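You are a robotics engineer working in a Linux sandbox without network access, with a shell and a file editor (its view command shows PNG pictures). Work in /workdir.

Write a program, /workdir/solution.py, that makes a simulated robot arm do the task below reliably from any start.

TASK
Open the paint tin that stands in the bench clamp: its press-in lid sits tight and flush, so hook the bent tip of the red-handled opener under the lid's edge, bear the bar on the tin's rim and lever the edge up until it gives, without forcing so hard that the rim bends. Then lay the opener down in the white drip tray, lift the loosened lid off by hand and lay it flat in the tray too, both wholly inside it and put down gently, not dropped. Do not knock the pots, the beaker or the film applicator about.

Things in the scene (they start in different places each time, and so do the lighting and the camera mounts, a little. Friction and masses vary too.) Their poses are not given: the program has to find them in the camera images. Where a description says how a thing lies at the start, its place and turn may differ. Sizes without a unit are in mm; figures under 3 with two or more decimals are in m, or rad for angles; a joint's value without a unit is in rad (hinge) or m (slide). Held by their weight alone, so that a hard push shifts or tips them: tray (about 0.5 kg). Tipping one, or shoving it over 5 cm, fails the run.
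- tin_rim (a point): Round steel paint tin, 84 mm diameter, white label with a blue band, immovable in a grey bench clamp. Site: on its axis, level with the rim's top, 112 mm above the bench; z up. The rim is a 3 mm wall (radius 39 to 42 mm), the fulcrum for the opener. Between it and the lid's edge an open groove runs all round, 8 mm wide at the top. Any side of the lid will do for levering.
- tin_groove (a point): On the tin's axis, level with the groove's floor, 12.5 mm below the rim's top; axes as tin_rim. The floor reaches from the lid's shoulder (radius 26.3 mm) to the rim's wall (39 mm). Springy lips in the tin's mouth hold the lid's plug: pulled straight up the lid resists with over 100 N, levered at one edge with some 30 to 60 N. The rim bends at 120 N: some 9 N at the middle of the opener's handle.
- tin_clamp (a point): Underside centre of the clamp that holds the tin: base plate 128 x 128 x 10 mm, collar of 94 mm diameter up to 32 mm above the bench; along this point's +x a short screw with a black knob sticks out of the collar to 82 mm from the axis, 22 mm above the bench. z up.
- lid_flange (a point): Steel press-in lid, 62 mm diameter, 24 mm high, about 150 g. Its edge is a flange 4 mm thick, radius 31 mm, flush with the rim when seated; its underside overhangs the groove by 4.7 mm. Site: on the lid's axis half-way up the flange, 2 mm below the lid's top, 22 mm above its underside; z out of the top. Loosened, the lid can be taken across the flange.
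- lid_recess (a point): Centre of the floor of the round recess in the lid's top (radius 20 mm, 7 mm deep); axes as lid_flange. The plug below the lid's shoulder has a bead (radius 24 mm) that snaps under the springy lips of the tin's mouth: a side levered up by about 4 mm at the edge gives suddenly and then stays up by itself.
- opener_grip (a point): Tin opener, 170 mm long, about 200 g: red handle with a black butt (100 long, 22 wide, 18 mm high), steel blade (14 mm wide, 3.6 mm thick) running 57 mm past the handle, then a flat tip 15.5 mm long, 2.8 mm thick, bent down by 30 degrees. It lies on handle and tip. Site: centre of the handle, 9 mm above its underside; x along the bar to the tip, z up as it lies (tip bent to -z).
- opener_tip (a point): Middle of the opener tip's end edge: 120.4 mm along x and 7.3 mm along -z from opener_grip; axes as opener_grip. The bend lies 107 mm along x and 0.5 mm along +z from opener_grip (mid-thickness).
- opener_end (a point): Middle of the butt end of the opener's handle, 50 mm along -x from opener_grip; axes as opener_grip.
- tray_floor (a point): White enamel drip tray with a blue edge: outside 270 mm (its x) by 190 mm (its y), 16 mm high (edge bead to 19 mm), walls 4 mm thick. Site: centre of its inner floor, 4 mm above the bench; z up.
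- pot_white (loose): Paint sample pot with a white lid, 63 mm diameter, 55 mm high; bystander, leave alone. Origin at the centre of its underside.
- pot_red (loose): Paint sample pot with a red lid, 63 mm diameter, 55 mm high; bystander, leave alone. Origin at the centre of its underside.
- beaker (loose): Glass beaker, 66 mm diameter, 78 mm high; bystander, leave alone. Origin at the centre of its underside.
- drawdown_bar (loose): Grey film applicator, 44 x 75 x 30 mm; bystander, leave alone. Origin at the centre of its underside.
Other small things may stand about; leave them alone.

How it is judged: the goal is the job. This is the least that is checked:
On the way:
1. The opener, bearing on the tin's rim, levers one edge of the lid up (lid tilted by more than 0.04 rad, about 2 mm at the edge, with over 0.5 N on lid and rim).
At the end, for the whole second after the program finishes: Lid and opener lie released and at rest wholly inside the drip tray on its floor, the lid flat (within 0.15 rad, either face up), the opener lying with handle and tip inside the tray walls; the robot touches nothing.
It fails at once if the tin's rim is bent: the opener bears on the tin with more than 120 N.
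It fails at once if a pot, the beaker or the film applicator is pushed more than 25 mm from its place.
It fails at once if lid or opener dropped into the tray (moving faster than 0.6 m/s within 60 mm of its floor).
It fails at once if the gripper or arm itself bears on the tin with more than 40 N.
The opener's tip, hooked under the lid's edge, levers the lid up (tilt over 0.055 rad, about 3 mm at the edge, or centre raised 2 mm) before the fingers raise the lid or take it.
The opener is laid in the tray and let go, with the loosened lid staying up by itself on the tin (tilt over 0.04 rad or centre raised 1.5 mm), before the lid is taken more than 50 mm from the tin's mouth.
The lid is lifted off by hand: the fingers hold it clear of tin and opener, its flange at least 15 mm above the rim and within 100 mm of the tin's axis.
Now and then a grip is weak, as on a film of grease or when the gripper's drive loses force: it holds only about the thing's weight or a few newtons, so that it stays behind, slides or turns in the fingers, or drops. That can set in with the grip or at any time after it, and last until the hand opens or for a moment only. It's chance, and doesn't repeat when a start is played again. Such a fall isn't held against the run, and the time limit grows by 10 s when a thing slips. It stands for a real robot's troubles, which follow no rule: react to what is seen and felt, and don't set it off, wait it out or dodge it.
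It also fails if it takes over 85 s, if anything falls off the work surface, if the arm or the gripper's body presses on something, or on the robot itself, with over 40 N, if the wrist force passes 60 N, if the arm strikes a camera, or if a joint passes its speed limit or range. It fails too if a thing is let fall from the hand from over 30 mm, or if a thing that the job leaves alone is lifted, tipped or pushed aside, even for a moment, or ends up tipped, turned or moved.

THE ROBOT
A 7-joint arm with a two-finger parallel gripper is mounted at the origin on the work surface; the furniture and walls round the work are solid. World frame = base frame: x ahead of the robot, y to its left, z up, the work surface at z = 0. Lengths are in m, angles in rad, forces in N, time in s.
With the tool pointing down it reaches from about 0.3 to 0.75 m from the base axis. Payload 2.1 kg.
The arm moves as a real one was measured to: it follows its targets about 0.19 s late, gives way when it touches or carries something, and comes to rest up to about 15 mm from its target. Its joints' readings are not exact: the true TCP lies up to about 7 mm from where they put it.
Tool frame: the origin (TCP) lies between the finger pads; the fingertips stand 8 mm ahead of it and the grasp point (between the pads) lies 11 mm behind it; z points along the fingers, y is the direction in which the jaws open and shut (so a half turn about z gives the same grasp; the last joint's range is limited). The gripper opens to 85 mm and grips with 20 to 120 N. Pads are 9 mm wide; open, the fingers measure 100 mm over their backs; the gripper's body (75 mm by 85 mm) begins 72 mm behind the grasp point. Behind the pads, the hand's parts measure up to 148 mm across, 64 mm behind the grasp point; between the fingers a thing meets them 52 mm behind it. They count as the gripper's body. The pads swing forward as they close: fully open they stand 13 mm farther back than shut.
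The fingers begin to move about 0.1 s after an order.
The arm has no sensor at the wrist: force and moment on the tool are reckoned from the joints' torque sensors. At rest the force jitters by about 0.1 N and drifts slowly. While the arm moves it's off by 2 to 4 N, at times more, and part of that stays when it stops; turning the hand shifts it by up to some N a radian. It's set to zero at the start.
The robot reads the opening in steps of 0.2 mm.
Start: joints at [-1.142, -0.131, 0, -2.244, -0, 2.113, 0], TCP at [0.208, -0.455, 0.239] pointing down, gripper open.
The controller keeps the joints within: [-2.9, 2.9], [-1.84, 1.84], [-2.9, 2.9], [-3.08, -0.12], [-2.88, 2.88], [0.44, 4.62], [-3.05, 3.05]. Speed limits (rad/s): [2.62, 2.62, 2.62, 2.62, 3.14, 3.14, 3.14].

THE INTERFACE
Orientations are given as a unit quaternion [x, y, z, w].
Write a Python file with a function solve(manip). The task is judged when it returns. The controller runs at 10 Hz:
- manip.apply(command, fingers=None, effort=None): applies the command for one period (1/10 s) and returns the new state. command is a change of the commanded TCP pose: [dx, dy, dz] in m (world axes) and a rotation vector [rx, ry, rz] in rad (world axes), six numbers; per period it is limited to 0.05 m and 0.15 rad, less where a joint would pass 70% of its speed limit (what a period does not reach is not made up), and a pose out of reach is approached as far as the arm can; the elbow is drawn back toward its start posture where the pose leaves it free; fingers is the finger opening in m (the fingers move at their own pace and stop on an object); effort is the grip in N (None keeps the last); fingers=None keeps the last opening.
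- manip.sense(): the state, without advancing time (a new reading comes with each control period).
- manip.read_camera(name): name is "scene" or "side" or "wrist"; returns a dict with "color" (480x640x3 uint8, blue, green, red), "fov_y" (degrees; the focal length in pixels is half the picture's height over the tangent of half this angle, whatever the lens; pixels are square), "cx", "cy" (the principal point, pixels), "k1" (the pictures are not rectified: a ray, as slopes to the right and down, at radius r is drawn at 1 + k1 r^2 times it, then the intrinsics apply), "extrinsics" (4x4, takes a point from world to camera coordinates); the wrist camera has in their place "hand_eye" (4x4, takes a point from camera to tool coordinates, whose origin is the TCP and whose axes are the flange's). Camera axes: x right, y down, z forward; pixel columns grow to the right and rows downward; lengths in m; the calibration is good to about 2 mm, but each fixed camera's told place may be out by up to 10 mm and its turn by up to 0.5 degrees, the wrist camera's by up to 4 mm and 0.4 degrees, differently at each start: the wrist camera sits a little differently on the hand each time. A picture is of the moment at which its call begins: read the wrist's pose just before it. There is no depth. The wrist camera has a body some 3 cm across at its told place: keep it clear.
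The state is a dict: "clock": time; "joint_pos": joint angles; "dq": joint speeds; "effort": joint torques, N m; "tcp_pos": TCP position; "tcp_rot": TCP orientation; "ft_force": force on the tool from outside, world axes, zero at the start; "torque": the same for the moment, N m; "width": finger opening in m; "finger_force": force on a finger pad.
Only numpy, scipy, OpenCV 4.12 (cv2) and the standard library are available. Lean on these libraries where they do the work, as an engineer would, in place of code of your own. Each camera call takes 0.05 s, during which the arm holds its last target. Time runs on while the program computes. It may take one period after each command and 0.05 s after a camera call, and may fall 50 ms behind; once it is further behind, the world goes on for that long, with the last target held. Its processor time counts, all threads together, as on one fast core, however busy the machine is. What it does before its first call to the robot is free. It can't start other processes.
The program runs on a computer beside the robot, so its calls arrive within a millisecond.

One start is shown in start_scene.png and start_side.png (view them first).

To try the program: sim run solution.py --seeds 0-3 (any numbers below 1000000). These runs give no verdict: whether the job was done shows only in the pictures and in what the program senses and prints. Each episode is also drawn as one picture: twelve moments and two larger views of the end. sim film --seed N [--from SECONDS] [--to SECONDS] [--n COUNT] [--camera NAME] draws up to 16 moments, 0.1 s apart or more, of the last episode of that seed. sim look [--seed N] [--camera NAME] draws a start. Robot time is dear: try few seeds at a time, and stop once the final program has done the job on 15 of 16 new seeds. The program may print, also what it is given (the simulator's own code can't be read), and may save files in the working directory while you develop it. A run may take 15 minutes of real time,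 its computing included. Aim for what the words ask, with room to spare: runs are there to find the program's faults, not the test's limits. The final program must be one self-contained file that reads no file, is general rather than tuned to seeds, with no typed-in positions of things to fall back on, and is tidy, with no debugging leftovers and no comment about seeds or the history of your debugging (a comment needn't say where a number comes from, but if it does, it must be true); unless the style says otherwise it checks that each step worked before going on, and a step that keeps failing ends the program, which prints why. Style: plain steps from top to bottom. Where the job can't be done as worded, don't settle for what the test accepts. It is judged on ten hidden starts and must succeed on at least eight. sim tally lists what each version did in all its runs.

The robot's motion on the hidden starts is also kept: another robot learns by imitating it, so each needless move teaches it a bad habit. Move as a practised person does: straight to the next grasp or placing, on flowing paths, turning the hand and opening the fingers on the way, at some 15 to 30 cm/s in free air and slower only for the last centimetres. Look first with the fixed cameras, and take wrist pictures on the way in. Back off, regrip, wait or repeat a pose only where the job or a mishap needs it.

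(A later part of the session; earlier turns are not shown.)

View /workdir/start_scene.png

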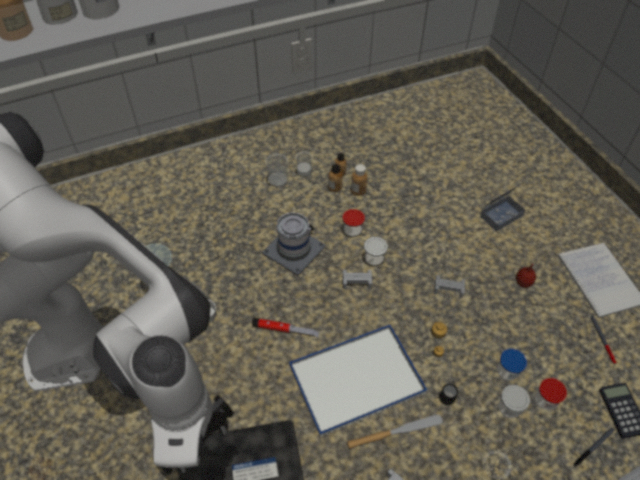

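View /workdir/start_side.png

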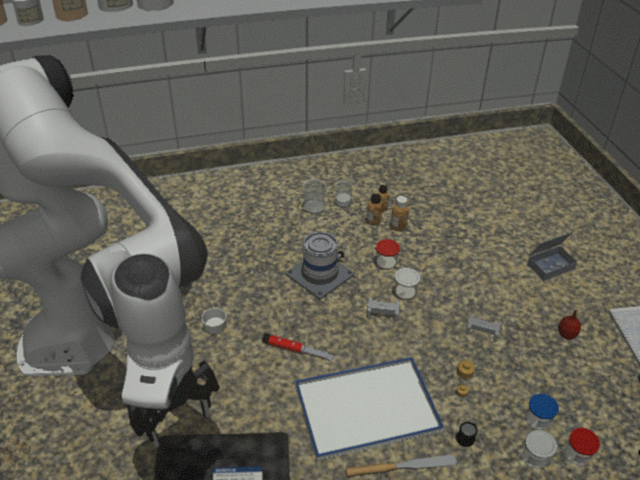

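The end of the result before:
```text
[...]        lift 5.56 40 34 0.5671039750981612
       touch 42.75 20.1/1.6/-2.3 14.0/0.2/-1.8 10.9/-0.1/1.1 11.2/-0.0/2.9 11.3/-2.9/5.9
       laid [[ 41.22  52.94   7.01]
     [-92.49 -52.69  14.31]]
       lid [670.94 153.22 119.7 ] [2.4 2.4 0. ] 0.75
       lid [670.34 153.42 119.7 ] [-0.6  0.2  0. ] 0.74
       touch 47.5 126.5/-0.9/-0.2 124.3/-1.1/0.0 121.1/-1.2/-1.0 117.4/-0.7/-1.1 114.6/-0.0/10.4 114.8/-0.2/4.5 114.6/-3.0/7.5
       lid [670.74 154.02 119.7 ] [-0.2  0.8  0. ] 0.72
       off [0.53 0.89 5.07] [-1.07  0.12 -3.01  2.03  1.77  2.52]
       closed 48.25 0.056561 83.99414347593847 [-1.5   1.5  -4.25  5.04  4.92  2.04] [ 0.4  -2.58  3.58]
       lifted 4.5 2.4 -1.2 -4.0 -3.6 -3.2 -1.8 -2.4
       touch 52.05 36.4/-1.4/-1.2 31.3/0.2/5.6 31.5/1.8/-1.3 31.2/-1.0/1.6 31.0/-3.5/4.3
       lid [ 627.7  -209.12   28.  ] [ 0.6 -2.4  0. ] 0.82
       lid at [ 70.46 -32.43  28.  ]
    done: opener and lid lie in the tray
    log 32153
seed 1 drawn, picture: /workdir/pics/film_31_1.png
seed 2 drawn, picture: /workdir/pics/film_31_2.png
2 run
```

```bash
cd /workdir && cat dev.py
```

```bash
cd /workdir && cat rec.py show.py z.py off.py; ls; sim tally | tail -40
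```

```text
"""Lever a paint tin open with the opener, then lay opener and lid in the drip tray.

Read solve() at the end first. Above it stand, in order: the things' shapes, seeing, moving, the steps.
A heading is the direction the opener's tip points in (in the hand: the wrist camera's side);
a positive pitch dips that end.
"""
from collections import namedtuple

import cv2
import numpy as np
from scipy.ndimage import gaussian_filter1d
from scipy.optimize import least_squares
from scipy.spatial.transform import Rotation as Rot

cv2.setNumThreads(1)
rad = np.radians
UP = np.array([0.0, 0.0, 1.0])
TRIES = 4
trace = [] #D

# Tin, lid and tray.
RIM_Z, BAND_Z = 0.112, 0.068
RIM_OUTER, RIM_INNER, FLANGE_R, BEAD_R, RECESS_R = 0.042, 0.039, 0.031, 0.024, 0.020
LID_HEIGHT = 0.024
TRAY_FLOOR_Z, TRAY_INSIDE = 0.004, np.array([0.131, 0.091])
OPENER_SPOT, LID_SPOT = np.array([-0.055, -0.020, 0.0]), np.array([0.070, -0.030, 0.0])  # in the tray's axes

# The opener, in the axes of opener_grip.
TIP_DIR, TIP_NORMAL = np.array([0.866, 0.0, -0.5]), np.array([0.5, 0.0, 0.866])
TIP, BUTT = np.array([0.1204, 0.0, -0.0073]), np.array([-0.050, 0.0, 0.0])
TIP_EDGE = TIP + 0.0014 * TIP_NORMAL
HEEL = TIP - 0.0115 * TIP_DIR - 0.0014 * TIP_NORMAL  # the point that bears on the rim
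RIVETS = np.array([[0.028, 0.0, 0.0093], [-0.006, 0.0, 0.0093]])
GRIP = np.array([0.011, 0.0, 0.002])
HANDLE_Z = 0.009

# Levering. The hand leans back from the tip, so that its camera looks straight down into the groove.
LEAN, SMALL_LEAN = rad(25), rad(10)
LEVER_SIDE = rad(60)  # heading, from the line robot-tin: the wrist has room for the whole stroke
ENTRY_PITCH, END_PITCH = rad(42), rad(-27)
ENTRY_R, FULCRUM_R = 0.0342, 0.0382

Pose = namedtuple("Pose", "origin heading pitch")  # the opener in the world
Hold = namedtuple("Hold", "origin R rivets")  # the opener in tool axes, and its rivets' pixels
Tray = namedtuple("Tray", "centre turn")


class Failed(Exception):
    """A step cannot be made to work."""


class Slipped(Exception):
    """The thing in the hand has moved in it or left it."""


def along(heading):
    return np.array([np.cos(heading), np.sin(heading), 0.0])


def azimuth(p):
    return np.arctan2(p[1], p[0])


def wrap(angle):
    return (angle + np.pi) % (2 * np.pi) - np.pi


def at_height(p, z):
    return np.array([p[0], p[1], z])


def bar_rot(heading, pitch):
    return Rot.from_euler("ZY", [heading, pitch]).as_matrix()


def hand_rot(heading, pitch):
    return bar_rot(heading, pitch) @ np.diag([-1.0, 1.0, -1.0])


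def on_opener(pose, points):
    return pose.origin + points @ bar_rot(pose.heading, pose.pitch).T


def in_hand(hold, points):
    return hold.origin + points @ hold.R.T


def lean_of(hold):
    """By how much the held opener is pitched more than the hand."""
    return np.arcsin(hold.R[2, 0])


def in_tray(tray, points, margin):
    return np.all(np.abs((points - tray.centre) @ bar_rot(tray.turn, 0))[..., :2] < TRAY_INSIDE - margin)


# ---------------------------------------------------------------- seeing

class View:
    """A picture with its camera's place (eye) and axes (R)."""

    def __init__(self, cam, R, eye):
        self.img, self.R, self.eye = cam["color"], R, eye
        self.f = self.img.shape[0] / 2 / np.tan(rad(cam["fov_y"]) / 2)
        self.centre, self.k1 = np.array([cam["cx"], cam["cy"]]), cam["k1"]

    def project(self, points):
        q = (points - self.eye) @ self.R
        u = q[..., :2] / np.maximum(q[..., 2:], 1e-3)
        r2 = np.minimum((u * u).sum(-1, keepdims=True), 2.0)
        return u * (1 + self.k1 * r2) * self.f + self.centre

    def on_plane(self, pixels, z):
        u = drawn = (pixels - self.centre) / self.f
        for _ in range(6):
            u = drawn / (1 + self.k1 * (u * u).sum(-1, keepdims=True))
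        ray = np.concatenate([u, np.ones_like(u[..., :1])], -1) @ self.R.T
        return self.eye + ray * (z - self.eye[2]) / ray[..., 2:]

    def sample(self, points):
        """Colours seen at a 2-D array of points; NaN outside the picture."""
        return cv2.remap(self.img.astype(np.float32), self.project(points).astype(np.float32), None,
                         cv2.INTER_LINEAR, borderValue=(np.nan,) * 3)


def fixed_views(manip):
    views = []
    for name in ("side", "scene"):
        cam = manip.read_camera(name)
        T = np.linalg.inv(cam["extrinsics"])
        views.append(View(cam, T[:3, :3], T[:3, 3]))
    return views


def blobs(mask, least):
    """The pixels of each connected patch."""
    n, labels, stats, _ = cv2.connectedComponentsWithStats(mask.astype(np.uint8))
    for i in range(1, n):
        x, y, w, h, area = stats[i]
        if area >= least:
            yield np.argwhere(labels[y:y + h, x:x + w] == i)[:, ::-1] + [x, y]


def blue_blobs(view):
    """Patches bluer than the picture at large, the clearest first."""
    img = cv2.GaussianBlur(view.img.astype(np.float32), (0, 0), 0.8) + 8
    blueness = np.log(img[..., 0] / img[..., 2])
    blueness -= np.median(blueness[::4, ::4])
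    for level in (0.6, 0.45, 0.33):
        yield from blobs(blueness > level, 50)


def red_mask(view):
    b, g, r = cv2.split(view.img.astype(np.int16))
    return (r > 2 * np.maximum(b, g) + 15).astype(np.uint8)


def rectangle(points):
    """Centre, length, width and turn of the smallest rectangle round points on a level plane."""
    (x, y), (a, b), turn = cv2.minAreaRect((points[:, :2] * 1000).astype(np.float32))
    return np.array([x, y, 0]) / 1000, max(a, b) / 1000, min(a, b) / 1000, rad(turn + 90 * (a < b))


def in_reach(p):
    return 0.25 < np.hypot(p[0], p[1]) < 0.82


def find_tray(view):
    """The tray, by its blue edge."""
    for pixels in blue_blobs(view):
        centre, length, width, turn = rectangle(view.on_plane(pixels, 0.018))
        if abs(length - 0.272) < 0.015 and abs(width - 0.192) < 0.015:
            return Tray(centre, wrap(2 * turn) / 2)
    return None


def find_tin(view):
    """The centre of the rim, from the near half of the blue band on its white label."""
    for pixels in blue_blobs(view):
        band = view.on_plane(pixels, BAND_Z)
        middle = band.mean(0)
        away = along(azimuth(middle - view.eye))
        width, depth = np.ptp(band @ np.cross(away, UP)), np.ptp(band @ away)
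        if 0.06 < width < 0.1 and 0.018 < depth < 0.055 and in_reach(middle):
            above, on, below = view.sample(np.array([band + 0.02 * UP, band, band - 0.02 * UP]))[..., 2].mean(1)
            if min(above, below) > 1.5 * on:
                return at_height(middle + 0.035 * away, RIM_Z)
    return None


def find_opener(view):
    """The lying opener, by its red handle; the butt is the dark end."""
    for pixels in blobs(red_mask(view), 60):
        if pixels.min() == 0 or np.any(pixels.max(0) + 1 == view.img.shape[1::-1]):
            continue
        centre, length, width, turn = rectangle(view.on_plane(pixels, 0.014))
        if 0.065 < length < 0.105 and 0.014 < width < 0.032 and in_reach(centre):
            beyond = np.outer([1, -1], length / 2 + np.array([0.004, 0.007, 0.010]))
            ahead, behind = view.sample(centre + 0.014 * UP + beyond[..., None] * along(turn)).mean((1, 2))
            heading = turn if ahead > behind else turn + np.pi
            return Pose(centre - 0.007 * along(heading) + HANDLE_Z * UP, heading, 0.0)
    return None


def find_fallen_lid(before, view, elsewhere):
    """A lid-sized patch that was not in the earlier picture, away from the places in elsewhere."""
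    change = cv2.absdiff(*[cv2.GaussianBlur(v.img, (0, 0), 1.2) for v in (before, view)]).max(2)
    changed = cv2.morphologyEx((change > 14).astype(np.uint8), cv2.MORPH_CLOSE, np.ones((3, 3)))
    core = cv2.morphologyEx(changed, cv2.MORPH_OPEN, cv2.getStructuringElement(cv2.MORPH_ELLIPSE, (15, 15)))
    for pixels in blobs(core, 150):
        centre, length, width, _ = rectangle(view.on_plane(pixels, 0.016))
        if 0.04 < width and length < 0.1 and in_reach(centre) and all(
                np.hypot(*(centre - p)[:2]) > 0.05 for p in elsewhere):
            return at_height(centre, LID_HEIGHT)
    return None


def find_rivets(view, expected):
    """Pixels of the handle's two rivets: the pair of holes in the red that is most like the expected one."""
    contours, tree = cv2.findContours(red_mask(view), cv2.RETR_CCOMP, cv2.CHAIN_APPROX_SIMPLE)
    holes = []
    for i, contour in enumerate(contours):
        if tree[0, i, 3] >= 0 and 20 < cv2.contourArea(contour) < 400:
            x, y, w, h = cv2.boundingRect(contour)
            x, y = max(x - 2, 0), max(y - 2, 0)
            patch = view.img[y:y + h + 4, x:x + w + 4].astype(np.float32)
            m = cv2.moments(np.clip(patch[..., 1] / (patch[..., 2] + 1) - 0.25, 1e-6, 0.4))
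            holes.append(np.array([x + m["m10"] / m["m00"], y + m["m01"] / m["m00"]]))
    span = expected[0] - expected[1]
    pairs = [np.array([a, b]) for a in holes for b in holes
             if np.linalg.norm(a - b - span) < 0.45 * np.linalg.norm(span)]
    return min(pairs, key=lambda pair: np.linalg.norm(pair - expected), default=None)


def fit_rivets(view, pose_of, guess):
    """The four numbers for which pose_of puts the rivets where they are seen."""
    def rivets(x):
        return view.project(on_opener(pose_of(x), RIVETS))
    seen = find_rivets(view, rivets(guess))
    return None if seen is None else least_squares(lambda x: (rivets(x) - seen).ravel(), guess, method="lm").x


def locate_lying(view, guess):
    """The pose of the lying opener; the rivets' spacing gives its height."""
    def pose_of(x):
        return Pose(x[:3], x[3], 0.0)
    x = fit_rivets(view, pose_of, np.r_[guess.origin, guess.heading])
    return pose_of(x) if x is not None and np.linalg.norm(x[:3] - guess.origin) < 0.045 else None


def locate_hooked(view, fulcrum, heading, pitch):
    """The pose of the opener, if it has its heel on the rim."""
    def pose_of(x):
        return Pose(at_height(x, fulcrum[2]) - bar_rot(x[2], x[3]) @ HEEL, x[2], x[3])
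    x = fit_rivets(view, pose_of, np.r_[fulcrum[:2], heading, pitch])
    print('   hooked', None if x is None else (x[:2] - fulcrum[:2]) * 1000, None if x is None else np.degrees([x[2] - heading, x[3]])) #D
    if x is None or np.linalg.norm(x[:2] - fulcrum[:2]) > 0.012 or not rad(-32) < x[3] < rad(28):
        return None
    return pose_of(x)


def locate_held(views, hold):
    """Refine a hold from the rivets and from the tip's end, the edge that stays put in all the pictures."""
    def hold_of(x):
        return Hold(x[:3], hold.R @ bar_rot(x[3], x[4]), hold.rivets)

    def pixels(x, points):
        return views[0].project(in_hand(hold_of(x), points))

    def rivet_misfit(x):
        return (pixels(x, RIVETS) - hold.rivets).ravel()
    x = np.r_[least_squares(lambda x: rivet_misfit(np.r_[x, 0]), np.r_[hold.origin, 0], method="lm").x, 0]
    line = TIP_EDGE + np.arange(-0.006, 0.006, 0.0001)[:, None] * [1, 0, 0]
    strip = in_hand(hold_of(x), line[:, None] + np.linspace(-0.005, 0.005, 11)[:, None] * [0, 1, 0])
    colours = np.array([view.sample(strip) for view in views])
    slope = np.median(gaussian_filter1d(np.log(colours + 10), 4, axis=1, order=1), axis=2)
    edge = np.sqrt(np.linalg.norm(slope, axis=2) + 4 * np.abs(slope[..., 0] - slope[..., 2])).mean(0)
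    row = pixels(x, line[edge.argmax()])[1]
    x = least_squares(lambda x: np.r_[rivet_misfit(x), pixels(x, TIP_EDGE)[1] - row], x, method="lm").x
    print('   held', hold.R.T @ x[:3] * 1000, np.degrees(x[3:])) #D
    return hold_of(x)


def mount_error(view):
    """The wrist camera's shift from its told place, from the corners of the fully open black pads."""
    model = np.array([[-0.0045, 0.0427, -0.006], [-0.0045, -0.0427, -0.006]])
    grey = cv2.GaussianBlur(view.img.max(2).astype(np.float32), (0, 0), 0.7)
    corners = []
    for (x, y), side in zip(np.round(view.project(model)).astype(int), (1, -1)):
        window = grey[y - 16:y + 30, x - 22:x + 23]
        pad = max(blobs(window < window.min() + 16, 1), key=len) + [x - 22, y - 16]
        corners.append([np.sort(side * pad[:, 0])[-4:].mean() * side, np.sort(pad[:, 1])[:3].mean()])
    fit = least_squares(lambda d: (view.project(model - d) - corners).ravel(), np.zeros(3), method="lm")
    print('   mount', fit.x * 1000, np.abs(fit.fun).max()) #D
    return fit.x if np.abs(fit.fun).max() < 1.2 and np.abs(fit.x).max() < 0.007 else None


def spot_circles(view, guess, radii, reach):
    """The centre, level with guess and within reach of it, round which edges of these radii show best."""
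    size, steps = int(max(radii) * 1000) + 3, int(reach * 1000)
    x, y = np.meshgrid(*[np.arange(-size - steps, size + steps + 1) / 1000] * 2)
    grey = np.log(view.sample(guess + np.dstack([x, y, 0 * x])).mean(2) + 10)
    gx, gy = (np.nan_to_num(cv2.Sobel(grey, cv2.CV_32F, *d) / 8) for d in ((1, 0), (0, 1)))
    strength = gx * gx + gy * gy + 0.02 ** 2
    x, y = np.meshgrid(*[np.arange(-size, size + 1)] * 2)
    rings = sum(np.exp(-(np.hypot(x, y) - 1000 * r) ** 2 / 2) for r in radii)
    turn = 2 * np.arctan2(y, x)
    score = sum(cv2.matchTemplate(image / strength, (rings * wave).astype(np.float32), cv2.TM_CCORR)
                for image, wave in ((gx * gx - gy * gy, np.cos(turn)), (2 * gx * gy, np.sin(turn))))
    _, best, _, at = cv2.minMaxLoc(cv2.resize(score, None, fx=5, fy=5, interpolation=cv2.INTER_CUBIC))
    return guess + np.r_[(np.array(at) - 2) / 5 - steps, 0] / 1000, best / rings.sum()


def circle_edges(view, centre, radius, reach, turns, sign):
    """Pixels near a level circle where the picture most sharply brightens (sign 1) or darkens outward."""
    radii = radius + np.arange(-reach, reach + 1e-6, 0.0002)
    spokes = np.array([along(turn) for turn in turns])
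    grey = np.log(view.sample(centre + spokes[:, None] * radii[:, None])[..., :2].mean(2) + 10)
    slope = sign * gaussian_filter1d(grey, 1.5, axis=1, order=1, mode="nearest")
    at = slope.argmax(1)
    good = (slope.max(1) > 0.006) & (at > 0) & (at < len(radii) - 1)
    return view.project(centre + spokes[good] * radii[at[good], None])


def locate_tin(view, guess, reach):
    """The centre of the rim, from the circles on the tin's top; their size gives the height."""
    centre, _ = spot_circles(view, guess, (RECESS_R, FLANGE_R, RIM_INNER, RIM_OUTER), reach)
    radii = (RECESS_R + 0.0003, FLANGE_R - 0.0003, RIM_INNER + 0.0001)  # as their edges show
    for band in (0.0025, 0.0012):
        edges = [circle_edges(view, centre, r, band, rad(np.arange(0, 360, 5)), 1) for r in radii]
        pixels, wanted = np.vstack(edges), np.repeat(radii, [len(e) for e in edges])
        if len(pixels) < 45:
            return None
        fit = least_squares(lambda c: np.linalg.norm(view.on_plane(pixels, c[2]) - c, axis=1) - wanted,
                            centre, loss="cauchy", f_scale=0.0003, x_scale=0.001, max_nfev=15)
        centre = fit.x
    print('   tin', centre * 1000, (centre - guess) * 1000, [len(e) for e in edges], np.sum(np.abs(fit.fun) < 0.0004)) #D
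< truncated lines 338-666 >
...ight * UP - R @ in_hand(hold, TIP)


def carry_to_tin(arm, hold, first_view, tin, heading):
    """Bring the tip over the groove, measuring the hold on the way."""
    if hold.rivets is None:
        raise Failed("the opener does not lie with its rivets up, so it cannot be used")
    arm.travel(aim_tip(hold, tin, heading, ENTRY_R, 0.03), heading, ENTRY_PITCH - lean_of(hold))
    views = [first_view]
    for pause in (0.4, 0.3, 0.3):
        arm.wait(pause)
        views.append(look_holding(arm, hold)[1])
    hold = locate_held(views, hold)
    arm.run(0.5)
    return hold


def hook_tip(arm, hold, tin, heading):
    """Lower the tip into the groove until it feels the floor; returns the tin's place and the fulcrum."""
    radius = ENTRY_R
    for _ in range(3):
        seen = locate_tin(look_holding(arm, hold)[0], tin, 0.03)
        tin = tin if seen is None else seen
        arm.move(0.9, aim_tip(hold, tin, heading, radius, 0.025 if seen is None else 0.012))
        arm.run(0.55)
        seen = locate_tin(look_holding(arm, hold)[0], tin, 0.012)
        if seen is None:
            continue
        tin = seen
        arm.move(0.6, aim_tip(hold, tin, heading, radius, 0.008))
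        touched = arm.lower(0.026, aside=0.0025 * along(heading))
        p, R = arm.tcp
        tip, heel = p + in_hand(hold, np.array([TIP, HEEL])) @ R.T
        tip_radius = np.hypot(*(tip - tin)[:2])
        print('   tip', arm.now, (tip - tin) @ bar_rot(heading, 0) * 1000, 'heel', (heel - tin) @ bar_rot(heading, 0) * 1000) #D
        if touched and -0.016 < tip[2] - tin[2] < -0.005 and tip_radius < RIM_INNER:
            return tin, at_height(tin - FULCRUM_R * along(heading), heel[2])
        print("the tip missed the groove")
        radius += 0.0015 if tip_radius < ENTRY_R else -0.0015
        arm.travel(aim_tip(hold, tin, heading, radius, 0.02), heading, arm.goal[4])
        arm.run(0.3)
    raise Slipped("the tip is not where it was measured")


def push_handle_down(arm, hold, fulcrum):
    """Turn the opener about the rim until its tip is level; False if it gave in the fingers on the way.

    The heel is steered a little beyond the fulcrum, so that the arm's give keeps the tip under the lid.
    """
    arm.steer_by(in_hand(hold, HEEL))
    pitch = END_PITCH - lean_of(hold)
    stroke = 0.8 + (arm.goal[4] - pitch) / rad(22)
    arm.move(0.7, fulcrum)
    arm.move(stroke, fulcrum + 0.003 * along(arm.goal[3]) - 0.001 * UP, pitch=pitch)
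    next_look = arm.now + 0.55 * stroke
    try:
        while arm.left() > 0.15:
            arm.tick()
            trace.append('%.0f:%s' % (np.degrees(np.arcsin(-(arm.tcp[1] @ hold.R @ TIP_DIR)[2])), np.round((arm.place - fulcrum) @ bar_rot(arm.goal[3], 0) * 1000, 1))) #D
            if np.linalg.norm(arm.state["ft_force"]) > 15:
                raise Failed("the lid does not give to a force that the rim can bear")
            if arm.now > next_look:
                next_look += 0.8
                if has_shifted(arm.look()[1], hold, 3.0):
                    return False
    except Slipped:
        return False
    print('   stroke', *trace[4::5]); trace.clear() #D
    return True


def take_hooked_opener(arm, hold, fulcrum):
    """After a slip in the stroke: take a new hold of the opener, whose tip is still under the lid."""
    def hooked(view, pitch):
        pose = locate_hooked(view, fulcrum, arm.goal[3], pitch)
        if pose is None:
            raise Slipped("it came off the tin")
        return pose
    arm.brake()
    pose = hooked(arm.look()[0], arm.goal[4] + lean_of(hold))
    if pose.pitch > 0 or not arm.least_width:  # while the lid resists, the opener hangs there by itself
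        arm.open(0.045)
        pose = hooked(arm.look()[0], pose.pitch)
        arm.move(1.0, on_opener(pose, GRIP), pose.heading, pose.pitch - LEAN)
        arm.run(0.2)
        arm.close(100, (0.008, 0.03), weight=2.1)
    view, tool_view = arm.look()
    pose, (p, R) = hooked(view, pose.pitch), arm.tcp
    hold = Hold((pose.origin - p) @ R, R.T @ bar_rot(pose.heading, pose.pitch), None)
    return hold._replace(rivets=tool_view.project(in_hand(hold, RIVETS)))


def lever(arm, hold, fulcrum):
    """The whole stroke; returns the hold, which is a new one if the opener slipped."""
    for _ in range(TRIES):
        if push_handle_down(arm, hold, fulcrum):
            return hold
        print("the opener slipped in the stroke")
        hold = take_hooked_opener(arm, hold, fulcrum)
    raise Failed("the opener keeps slipping in the stroke")


def withdraw(arm, hold, tin):
    """Ease the freed edge up a little more, draw the tip out; returns whether the lid stays up."""
    heading = arm.goal[3]
    arm.move(0.6, arm.goal[:3] + 0.008 * UP)
    arm.move(0.8, arm.goal[:3] - 0.02 * along(heading), delay=0.45)
    arm.move(1.1, arm.goal[:3] - 0.01 * along(heading) + 0.035 * UP, pitch=rad(-7) - lean_of(hold), delay=0.95)
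    while arm.left() > .9: arm.tick(); trace.append('%.1f/%.1f' % ((arm.place[2] - tin[2]) * 1000, arm.state['ft_force'][2])) #D
    print('   out', *trace); trace.clear() #D
    arm.run(0.4)
    for _ in range(3):
        lift = lid_lift(arm.look()[0], tin, heading)
        if lift is not None:
            return lift > 0.0035
        arm.tick()
    return False


def loosen_lid(arm, hold, first_view, tin):
    """Hook, lever and withdraw until the lid stays up; returns the hold and the tin's place."""
    heading = azimuth(tin) + LEVER_SIDE
    hold = carry_to_tin(arm, hold, first_view, tin, heading)
    for _ in range(3):
        tin, fulcrum = hook_tip(arm, hold, tin, heading)
        hold = lever(arm, hold, fulcrum)
        if withdraw(arm, hold, tin):
            return hold, tin
        print("the lid did not stay up")
        arm.run(0.1)
        arm.steer_by(np.zeros(3))
        arm.travel(aim_tip(hold, tin, heading, ENTRY_R, 0.03), heading, ENTRY_PITCH - lean_of(hold))
        arm.run(0.3)
    raise Failed("the lid does not stay up")


def lay_opener(arm, hold, spot, shifted=False):
    """Lay the opener down at the pose spot. One that has shifted in the fingers is let turn flat as it lands."""
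    lean = lean_of(hold)
    heading = within_wrist_range(spot.heading, spot.origin)
    place = spot.origin + hand_rot(heading, -lean) @ (arm.point - hold.origin)
    if not shifted:
        arm.travel(place + 0.008 * UP, heading, -lean)
        arm.wait(0.8)
        shifted = has_shifted(arm.look()[1], hold, 3.0)
        if shifted:
            arm.brake()
    if shifted:
        height = min(0.11, max(arm.goal[2] - place[2], 0.01))
        arm.travel(place + height * UP, heading, -lean)
        arm.run(0.55)
        arm.effort = 20
        touched = arm.lower(height + 0.008, speed=0.06, force=8.0, give=0.004)
    else:
        touched = arm.lower(0.02)
    if not (touched or shifted):
        raise Failed("the opener finds nothing to lie on")
    arm.open(0.045)


def step_back(arm):
    """Take the arm out of the fixed cameras' way."""
    arm.travel(arm.home[:3], arm.home[3], arm.home[4])
    arm.run(0.1)
    return fixed_views(arm.manip)


def find_opener_again(arm):
    """Rise and look for an opener that was dropped or put down after a slip."""
    arm.open(0.045)
    arm.move(0.9, at_height(arm.goal, max(arm.goal[2], 0.16)))
    arm.run(0.1)
    for views in (lambda: [arm.look()[0]] + fixed_views(arm.manip), lambda: step_back(arm)):
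        for view in views():
            opener = find_opener(view)
            if opener is not None:
                return opener
    raise Failed("the opener is nowhere to be seen")


def lies_in_tray(opener, tray):
    return opener is not None and in_tray(tray, on_opener(opener, np.array([TIP, BUTT])), 0.01)


def open_tin(arm, opener, tin, tray):
    """Take the opener, loosen the lid, lay the opener in the tray; returns tin, tray and opener as last seen."""
    loosened = False
    for attempt in range(TRIES):
        seen = reach_for_opener(arm, opener)
        if attempt == 0:  # the wrist camera's sight of the opener shows how far the fixed cameras are out
            shift = at_height(seen.origin - opener.origin, 0)
            tin, tray = tin + shift, tray._replace(centre=tray.centre + shift)
        spot = Pose(tray.centre + bar_rot(tray.turn, 0) @ OPENER_SPOT + (TRAY_FLOOR_Z + HANDLE_Z) * UP,
                    tray.turn + rad(38), 0.0)
        try:
            hold, view = grip_opener(arm, 0.0)
            if loosened:
                arm.move(0.9, at_height(arm.goal, 0.15))
                arm.run(0.55)
            else:
                hold, tin = loosen_lid(arm, hold, view, tin)
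                loosened = True
            lay_opener(arm, hold, spot)
            arm.move(1.0, at_height(arm.goal, RIM_Z + 0.06))
            arm.wait(0.4)
            opener = locate_lying(arm.look()[0], spot) or find_opener_again(arm)
        except Slipped as why:
            print("the opener slipped:", why)
            opener = recover_opener(arm, hold if arm.least_width else None, seen, spot)
        print('   laid', opener and (on_opener(opener, np.array([TIP, BUTT])) - tray.centre) @ bar_rot(tray.turn, 0) * 1000) #D
        if loosened and lies_in_tray(opener, tray):
            return tin, tray, opener
        arm.travel(*above_opener(opener, tin), over=RIM_Z + 0.05)
    raise Failed("the opener keeps slipping")


def recover_opener(arm, hold, source, spot):
    """After a slip: if the opener is still in the hand, put it down where it came from or in the tray. Find it."""
    try:
        arm.brake()
        if hold is not None:
            arm.steer_by(np.zeros(3))
            if np.hypot(*(arm.goal[:3] - source.origin)[:2]) < 0.04:
                spot = source
            else:
                arm.move(0.7, arm.goal[:3] + 0.04 * UP)
                arm.run(0.4)
            lay_opener(arm, hold, spot, shifted=True)
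    except Slipped:
        arm.brake()
    return find_opener_again(arm)


def grip_lid(arm, lid, on_tin):
    """From above, close across the lid's flange: on the tin with the fingertips on the rim."""
    arm.fingers = 0.070 if on_tin else 0.085
    arm.run(0.4)
    for _ in range(3):
        seen = locate_lid(arm.look()[0], lid, 0.025, either_face=not on_tin)
        if seen is not None:
            break
        arm.wait(0.2)
    else:
        return False
    if on_tin:
        arm.move(1.0, seen + 0.008 * UP)
        arm.run(0.55)
        closer = locate_lid(arm.look()[0], seen, 0.005)
        if closer is not None:
            across = along(arm.goal[3] + np.pi / 2)
            arm.move(0.4, arm.goal[:3] + across * ((closer - seen) @ across))
        arm.lower(0.02)
        v = arm.look()[0]; x = locate_lid(v, seen, 0.005); print('   off', (x - arm.place) @ bar_rot(arm.goal[3], 0) * 1000, arm.error * 1000) #D
        arm.move(0.3, arm.goal[:3] - 0.003 * UP)
        for arm.fingers in (0.067, 0.064, 0.061, 0.058):  # slowly, or the fingertips bounce over the flange
            arm.tick()
        arm.close(80, (0.05, 0.061), weight=1.6)
    else:
        arm.move(1.1, at_height(seen, 0.014))
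        arm.run(0.15)
        arm.close(80, (0.038, 0.061), weight=1.6)
    return True


def lift_lid(arm):
    """Draw the lid straight up until it is clear."""
    arm.move(0.7 + (RIM_Z + 0.06 - arm.goal[2]) / 0.2, at_height(arm.goal, RIM_Z + 0.06))
    while arm.left() > 0.45 or arm.error[2] > 0.012:
        arm.tick()
        trace.append('%.1f' % arm.state["ft_force"][2]) #D
        if arm.state["ft_force"][2] < -30 or arm.left() < -1:
            arm.open(0.063)
            arm.run()
            raise Failed("the lid is still stuck in the tin")
    print('   lifted', *trace); trace.clear() #D


def lid_spot(tray, opener):
    """A place in the tray for the lid, clear of the opener."""
    spots = [tray.centre + bar_rot(tray.turn, 0) @ (LID_SPOT * [sx, sy, 1]) for sx in (1, -1.8, 1.8) for sy in (1, -1)]
    roomy = [spot for spot in spots if gap_to_opener(spot, opener) > 0.06]
    return at_height(roomy[0] if roomy else max(spots, key=lambda spot: gap_to_opener(spot, opener)),
                     TRAY_FLOOR_Z + LID_HEIGHT)


def gap_to_opener(place, opener):
    return np.linalg.norm((on_opener(opener, np.linspace(BUTT, TIP, 18)) - place)[:, :2], axis=1).min()


def lay_lid(arm, spot, heading, pitch, below_top):
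    """Lay the lid down at spot, the TCP being below_top under its top, and rise; returns where it is seen."""
    arm.travel(spot + (0.009 - below_top) * UP, heading, pitch)
    if not arm.lower(0.024):
        raise Failed("the lid finds nothing to lie on")
    arm.open(0.08)
    arm.move(0.8, arm.goal[:3] + 0.08 * UP)
    arm.run(0.2)
    return locate_lid(arm.look()[0], spot, 0.025, either_face=True)


def find_lid_again(arm, first_views, elsewhere):
    arm.fingers = 0.085
    for before, view in zip(first_views, step_back(arm)):
        lid = find_fallen_lid(before, view, elsewhere)
        print('   fallen', lid) #D
        if lid is not None:
            return lid
    return None


def take_lid_to_tray(arm, tin, tray, opener, first_views):
    """Lift the loosened lid off and lay it flat in the tray."""
    heading, spot = azimuth(tin) + LEVER_SIDE, lid_spot(tray, opener)
    seat = tin + 0.003 * UP
    lid = seat
    for _ in range(TRIES + 1):
        on_tin = lid is seat
        arm.travel(lid + 0.06 * UP, heading if on_tin else azimuth(lid) + LEVER_SIDE, 0.0, over=RIM_Z + 0.06)
        try:
            if not grip_lid(arm, lid, on_tin):
                lid = None
            else:
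                lift_lid(arm)
                # Taken from the tin, the lid is still tilted from the levering.
                lid = lay_lid(arm, spot, azimuth(spot) + LEVER_SIDE + rad(15), rad(-6) * on_tin, 0.012 * (not on_tin))
        except Slipped as why:
            print("the lid slipped:", why)
            arm.brake()
            arm.move(0.7, at_height(arm.goal, max(arm.goal[2], RIM_Z + 0.04 if on_tin else 0.06)))
            arm.run(0.4)
            lid = seat if on_tin and np.hypot(*(arm.goal[:3] - tin)[:2]) < 0.03 else None
        if lid is None:
            lid = find_lid_again(arm, first_views, [tin, opener.origin])
        if lid is None:
            lid = seat
        elif in_tray(tray, lid, FLANGE_R + 0.005) and gap_to_opener(lid, opener) > FLANGE_R + 0.012:
            print('   lid at', (lid - tray.centre) @ bar_rot(tray.turn, 0) * 1000) #D
            return
    raise Failed("the lid could not be brought to the tray")


def solve(manip):
    try:
        views = fixed_views(manip)
        tin, tray, opener = survey(views)
        print('   survey', tin, tray, opener) #D
        arm = Arm(manip)
        approach_opener(arm, opener, tin)
        tin, tray, opener = open_tin(arm, opener, tin, tray)
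        take_lid_to_tray(arm, tin, tray, opener, views)
        print("done: opener and lid lie in the tray")
    except Failed as why:
        print("stopped:", why)
```

```text

# ---- development recorder (appended to the program for trial runs only)
import pickle as _pk, time as _tm, os as _os
class _Rec:
    def __init__(s, m): s.m=m; s.log=[]; s.pics=[]
    def apply(s, c, fingers=None, effort=None):
        st=s.m.apply(c, fingers=fingers, effort=effort); s.log.append((np.array(c),fingers,effort,st)); return st
    def sense(s): return s.m.sense()
    def read_camera(s, n):
        st=s.m.sense(); c=s.m.read_camera(n); s.pics.append((n,st,c)); return c
_solve=solve
def solve(m):
    np.set_printoptions(precision=2,suppress=True,linewidth=200,legacy="1.25")
    r=_Rec(m)
    try: _solve(r)
    finally:
        k=int(r.pics[0][2]['color'].sum()%100000); print('log',k)
        _pk.dump((r.log,r.pics),open(f'd/run_{k}.pkl','wb'))
import pickle,sys,cv2,numpy as np
log,pics=pickle.load(open(f'd/run_{sys.argv[1]}.pkl','rb'))
W=[p for p in pics if p[0]=='wrist']
idx=[int(i) for i in sys.argv[2:] if int(i)<len(W)] or range(len(W))
ims=[]
for i in idx:
    im=W[i][2]['color'].copy(); cv2.putText(im,f"{i} t={W[i][1]['clock']:.1f}",(5,470),0,.7,(0,255,0),2); ims.append(im)
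n=3 if len(ims)>4 else 2
if len(ims)>9: n=5; ims=[cv2.resize(i,(384,288),interpolation=cv2.INTER_AREA) for i in ims]
while len(ims)%n: ims.append(ims[0]*0)
cv2.imwrite('m.png',np.vstack([np.hstack(ims[i:i+n]) for i in range(0,len(ims),n)]))
import pickle,sys,cv2,numpy as np
log,pics=pickle.load(open(f'd/run_{sys.argv[1]}.pkl','rb'))
W=[p for p in pics if p[0]=='wrist']
x0,x1,y0,y1,k=map(int,sys.argv[2].split(','))
ims=[]
for i in [i for i in map(int,sys.argv[3:]) if i<len(W)]:
    im=cv2.resize(W[i][2]['color'][y0:y1,x0:x1],None,fx=k,fy=k,interpolation=cv2.INTER_CUBIC); cv2.putText(im,f"{i} t={W[i][1]['clock']:.1f}",(5,im.shape[0]-8),0,.7,(0,255,0),2); ims.append(im)
n=max(1,min(len(ims),2000//ims[0].shape[1]))
while len(ims)%n: ims.append(ims[0]*0)
cv2.imwrite('m.png',np.vstack([np.hstack(ims[i:i+n]) for i in range(0,len(ims),n)]))
import pickle,glob,time,sys
def load(k): return pickle.load(open(f'd/run_{k}.pkl','rb'))
def fv(c):
    T=np.linalg.inv(c['extrinsics']);return View(c,T[:3,:3],T[:3,3])
def wv(s,c,m=0):
    R,e=c['hand_eye'][:3,:3],c['hand_eye'][:3,3]+m;H=Rot.from_quat(s['tcp_rot']).as_matrix()
    return View(c,H@R,s['tcp_pos']+H@e),View(c,R,e)
np.set_printoptions(precision=2,suppress=True,linewidth=200,legacy='1.25')
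base.py
d
dev.py
fit2.py
fitlib.py
harness.py
ident.py
kin.py
lib.py
m.png
off.py
p2.py
p3.py
pics
plant.py
probe0.py
probe1.py
rec.py
show.py
start_scene.png
start_side.png
steps.py
t.py
try.py
tune.py
v.py
z.py
version 1, probe0.py: 1 runs, on seeds 1; peak wrist force 0 N, highest fall 0 mm, largest shift of a thing to be left alone 0 mm
version 2, probe1.py: 8 runs, on seeds 0-7; peak wrist force 0 N, highest fall 0 mm, largest shift of a thing to be left alone 0 mm
version 3, probe1.py: 8 runs, on seeds 0-7; peak wrist force 0 N, highest fall 0 mm, largest shift of a thing to be left alone 0 mm
version 4, try.py: 1 runs, on seeds 5; peak wrist force 70 N, highest fall 0 mm, largest shift of a thing to be left alone 0 mm
version 5, try.py: 1 runs, on seeds 5; peak wrist force 5 N, highest fall 0 mm, largest shift of a thing to be left alone 0 mm
version 6, try.py: 1 runs, on seeds 5; peak wrist force 7 N, highest fall 0 mm, largest shift of a thing to be left alone 0 mm
version 7, try.py: 1 runs, on seeds 5; peak wrist force 5 N, highest fall 0 mm, largest shift of a thing to be left alone 0 mm
version 8, try.py: 1 runs, on seeds 5; peak wrist force 7 N, highest fall 0 mm, largest shift of a thing to be left alone 0 mm
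version 9, try.py: 1 runs, on seeds 5; peak wrist force 19 N, highest fall 0 mm, largest shift of a thing to be left alone 0 mm
version 10, try.py: 3 runs, on seeds 1-2,5; peak wrist force 47 N, highest fall 10 mm, largest shift of a thing to be left alone 0 mm
version 11, try.py: 3 runs, on seeds 1-2,5; peak wrist force 17 N, highest fall 0 mm, largest shift of a thing to be left alone 0 mm
version 12, try.py: 2 runs, on seeds 1-2; peak wrist force 18 N, highest fall 0 mm, largest shift of a thing to be left alone 0 mm
The program as it stands hasn't run.
```

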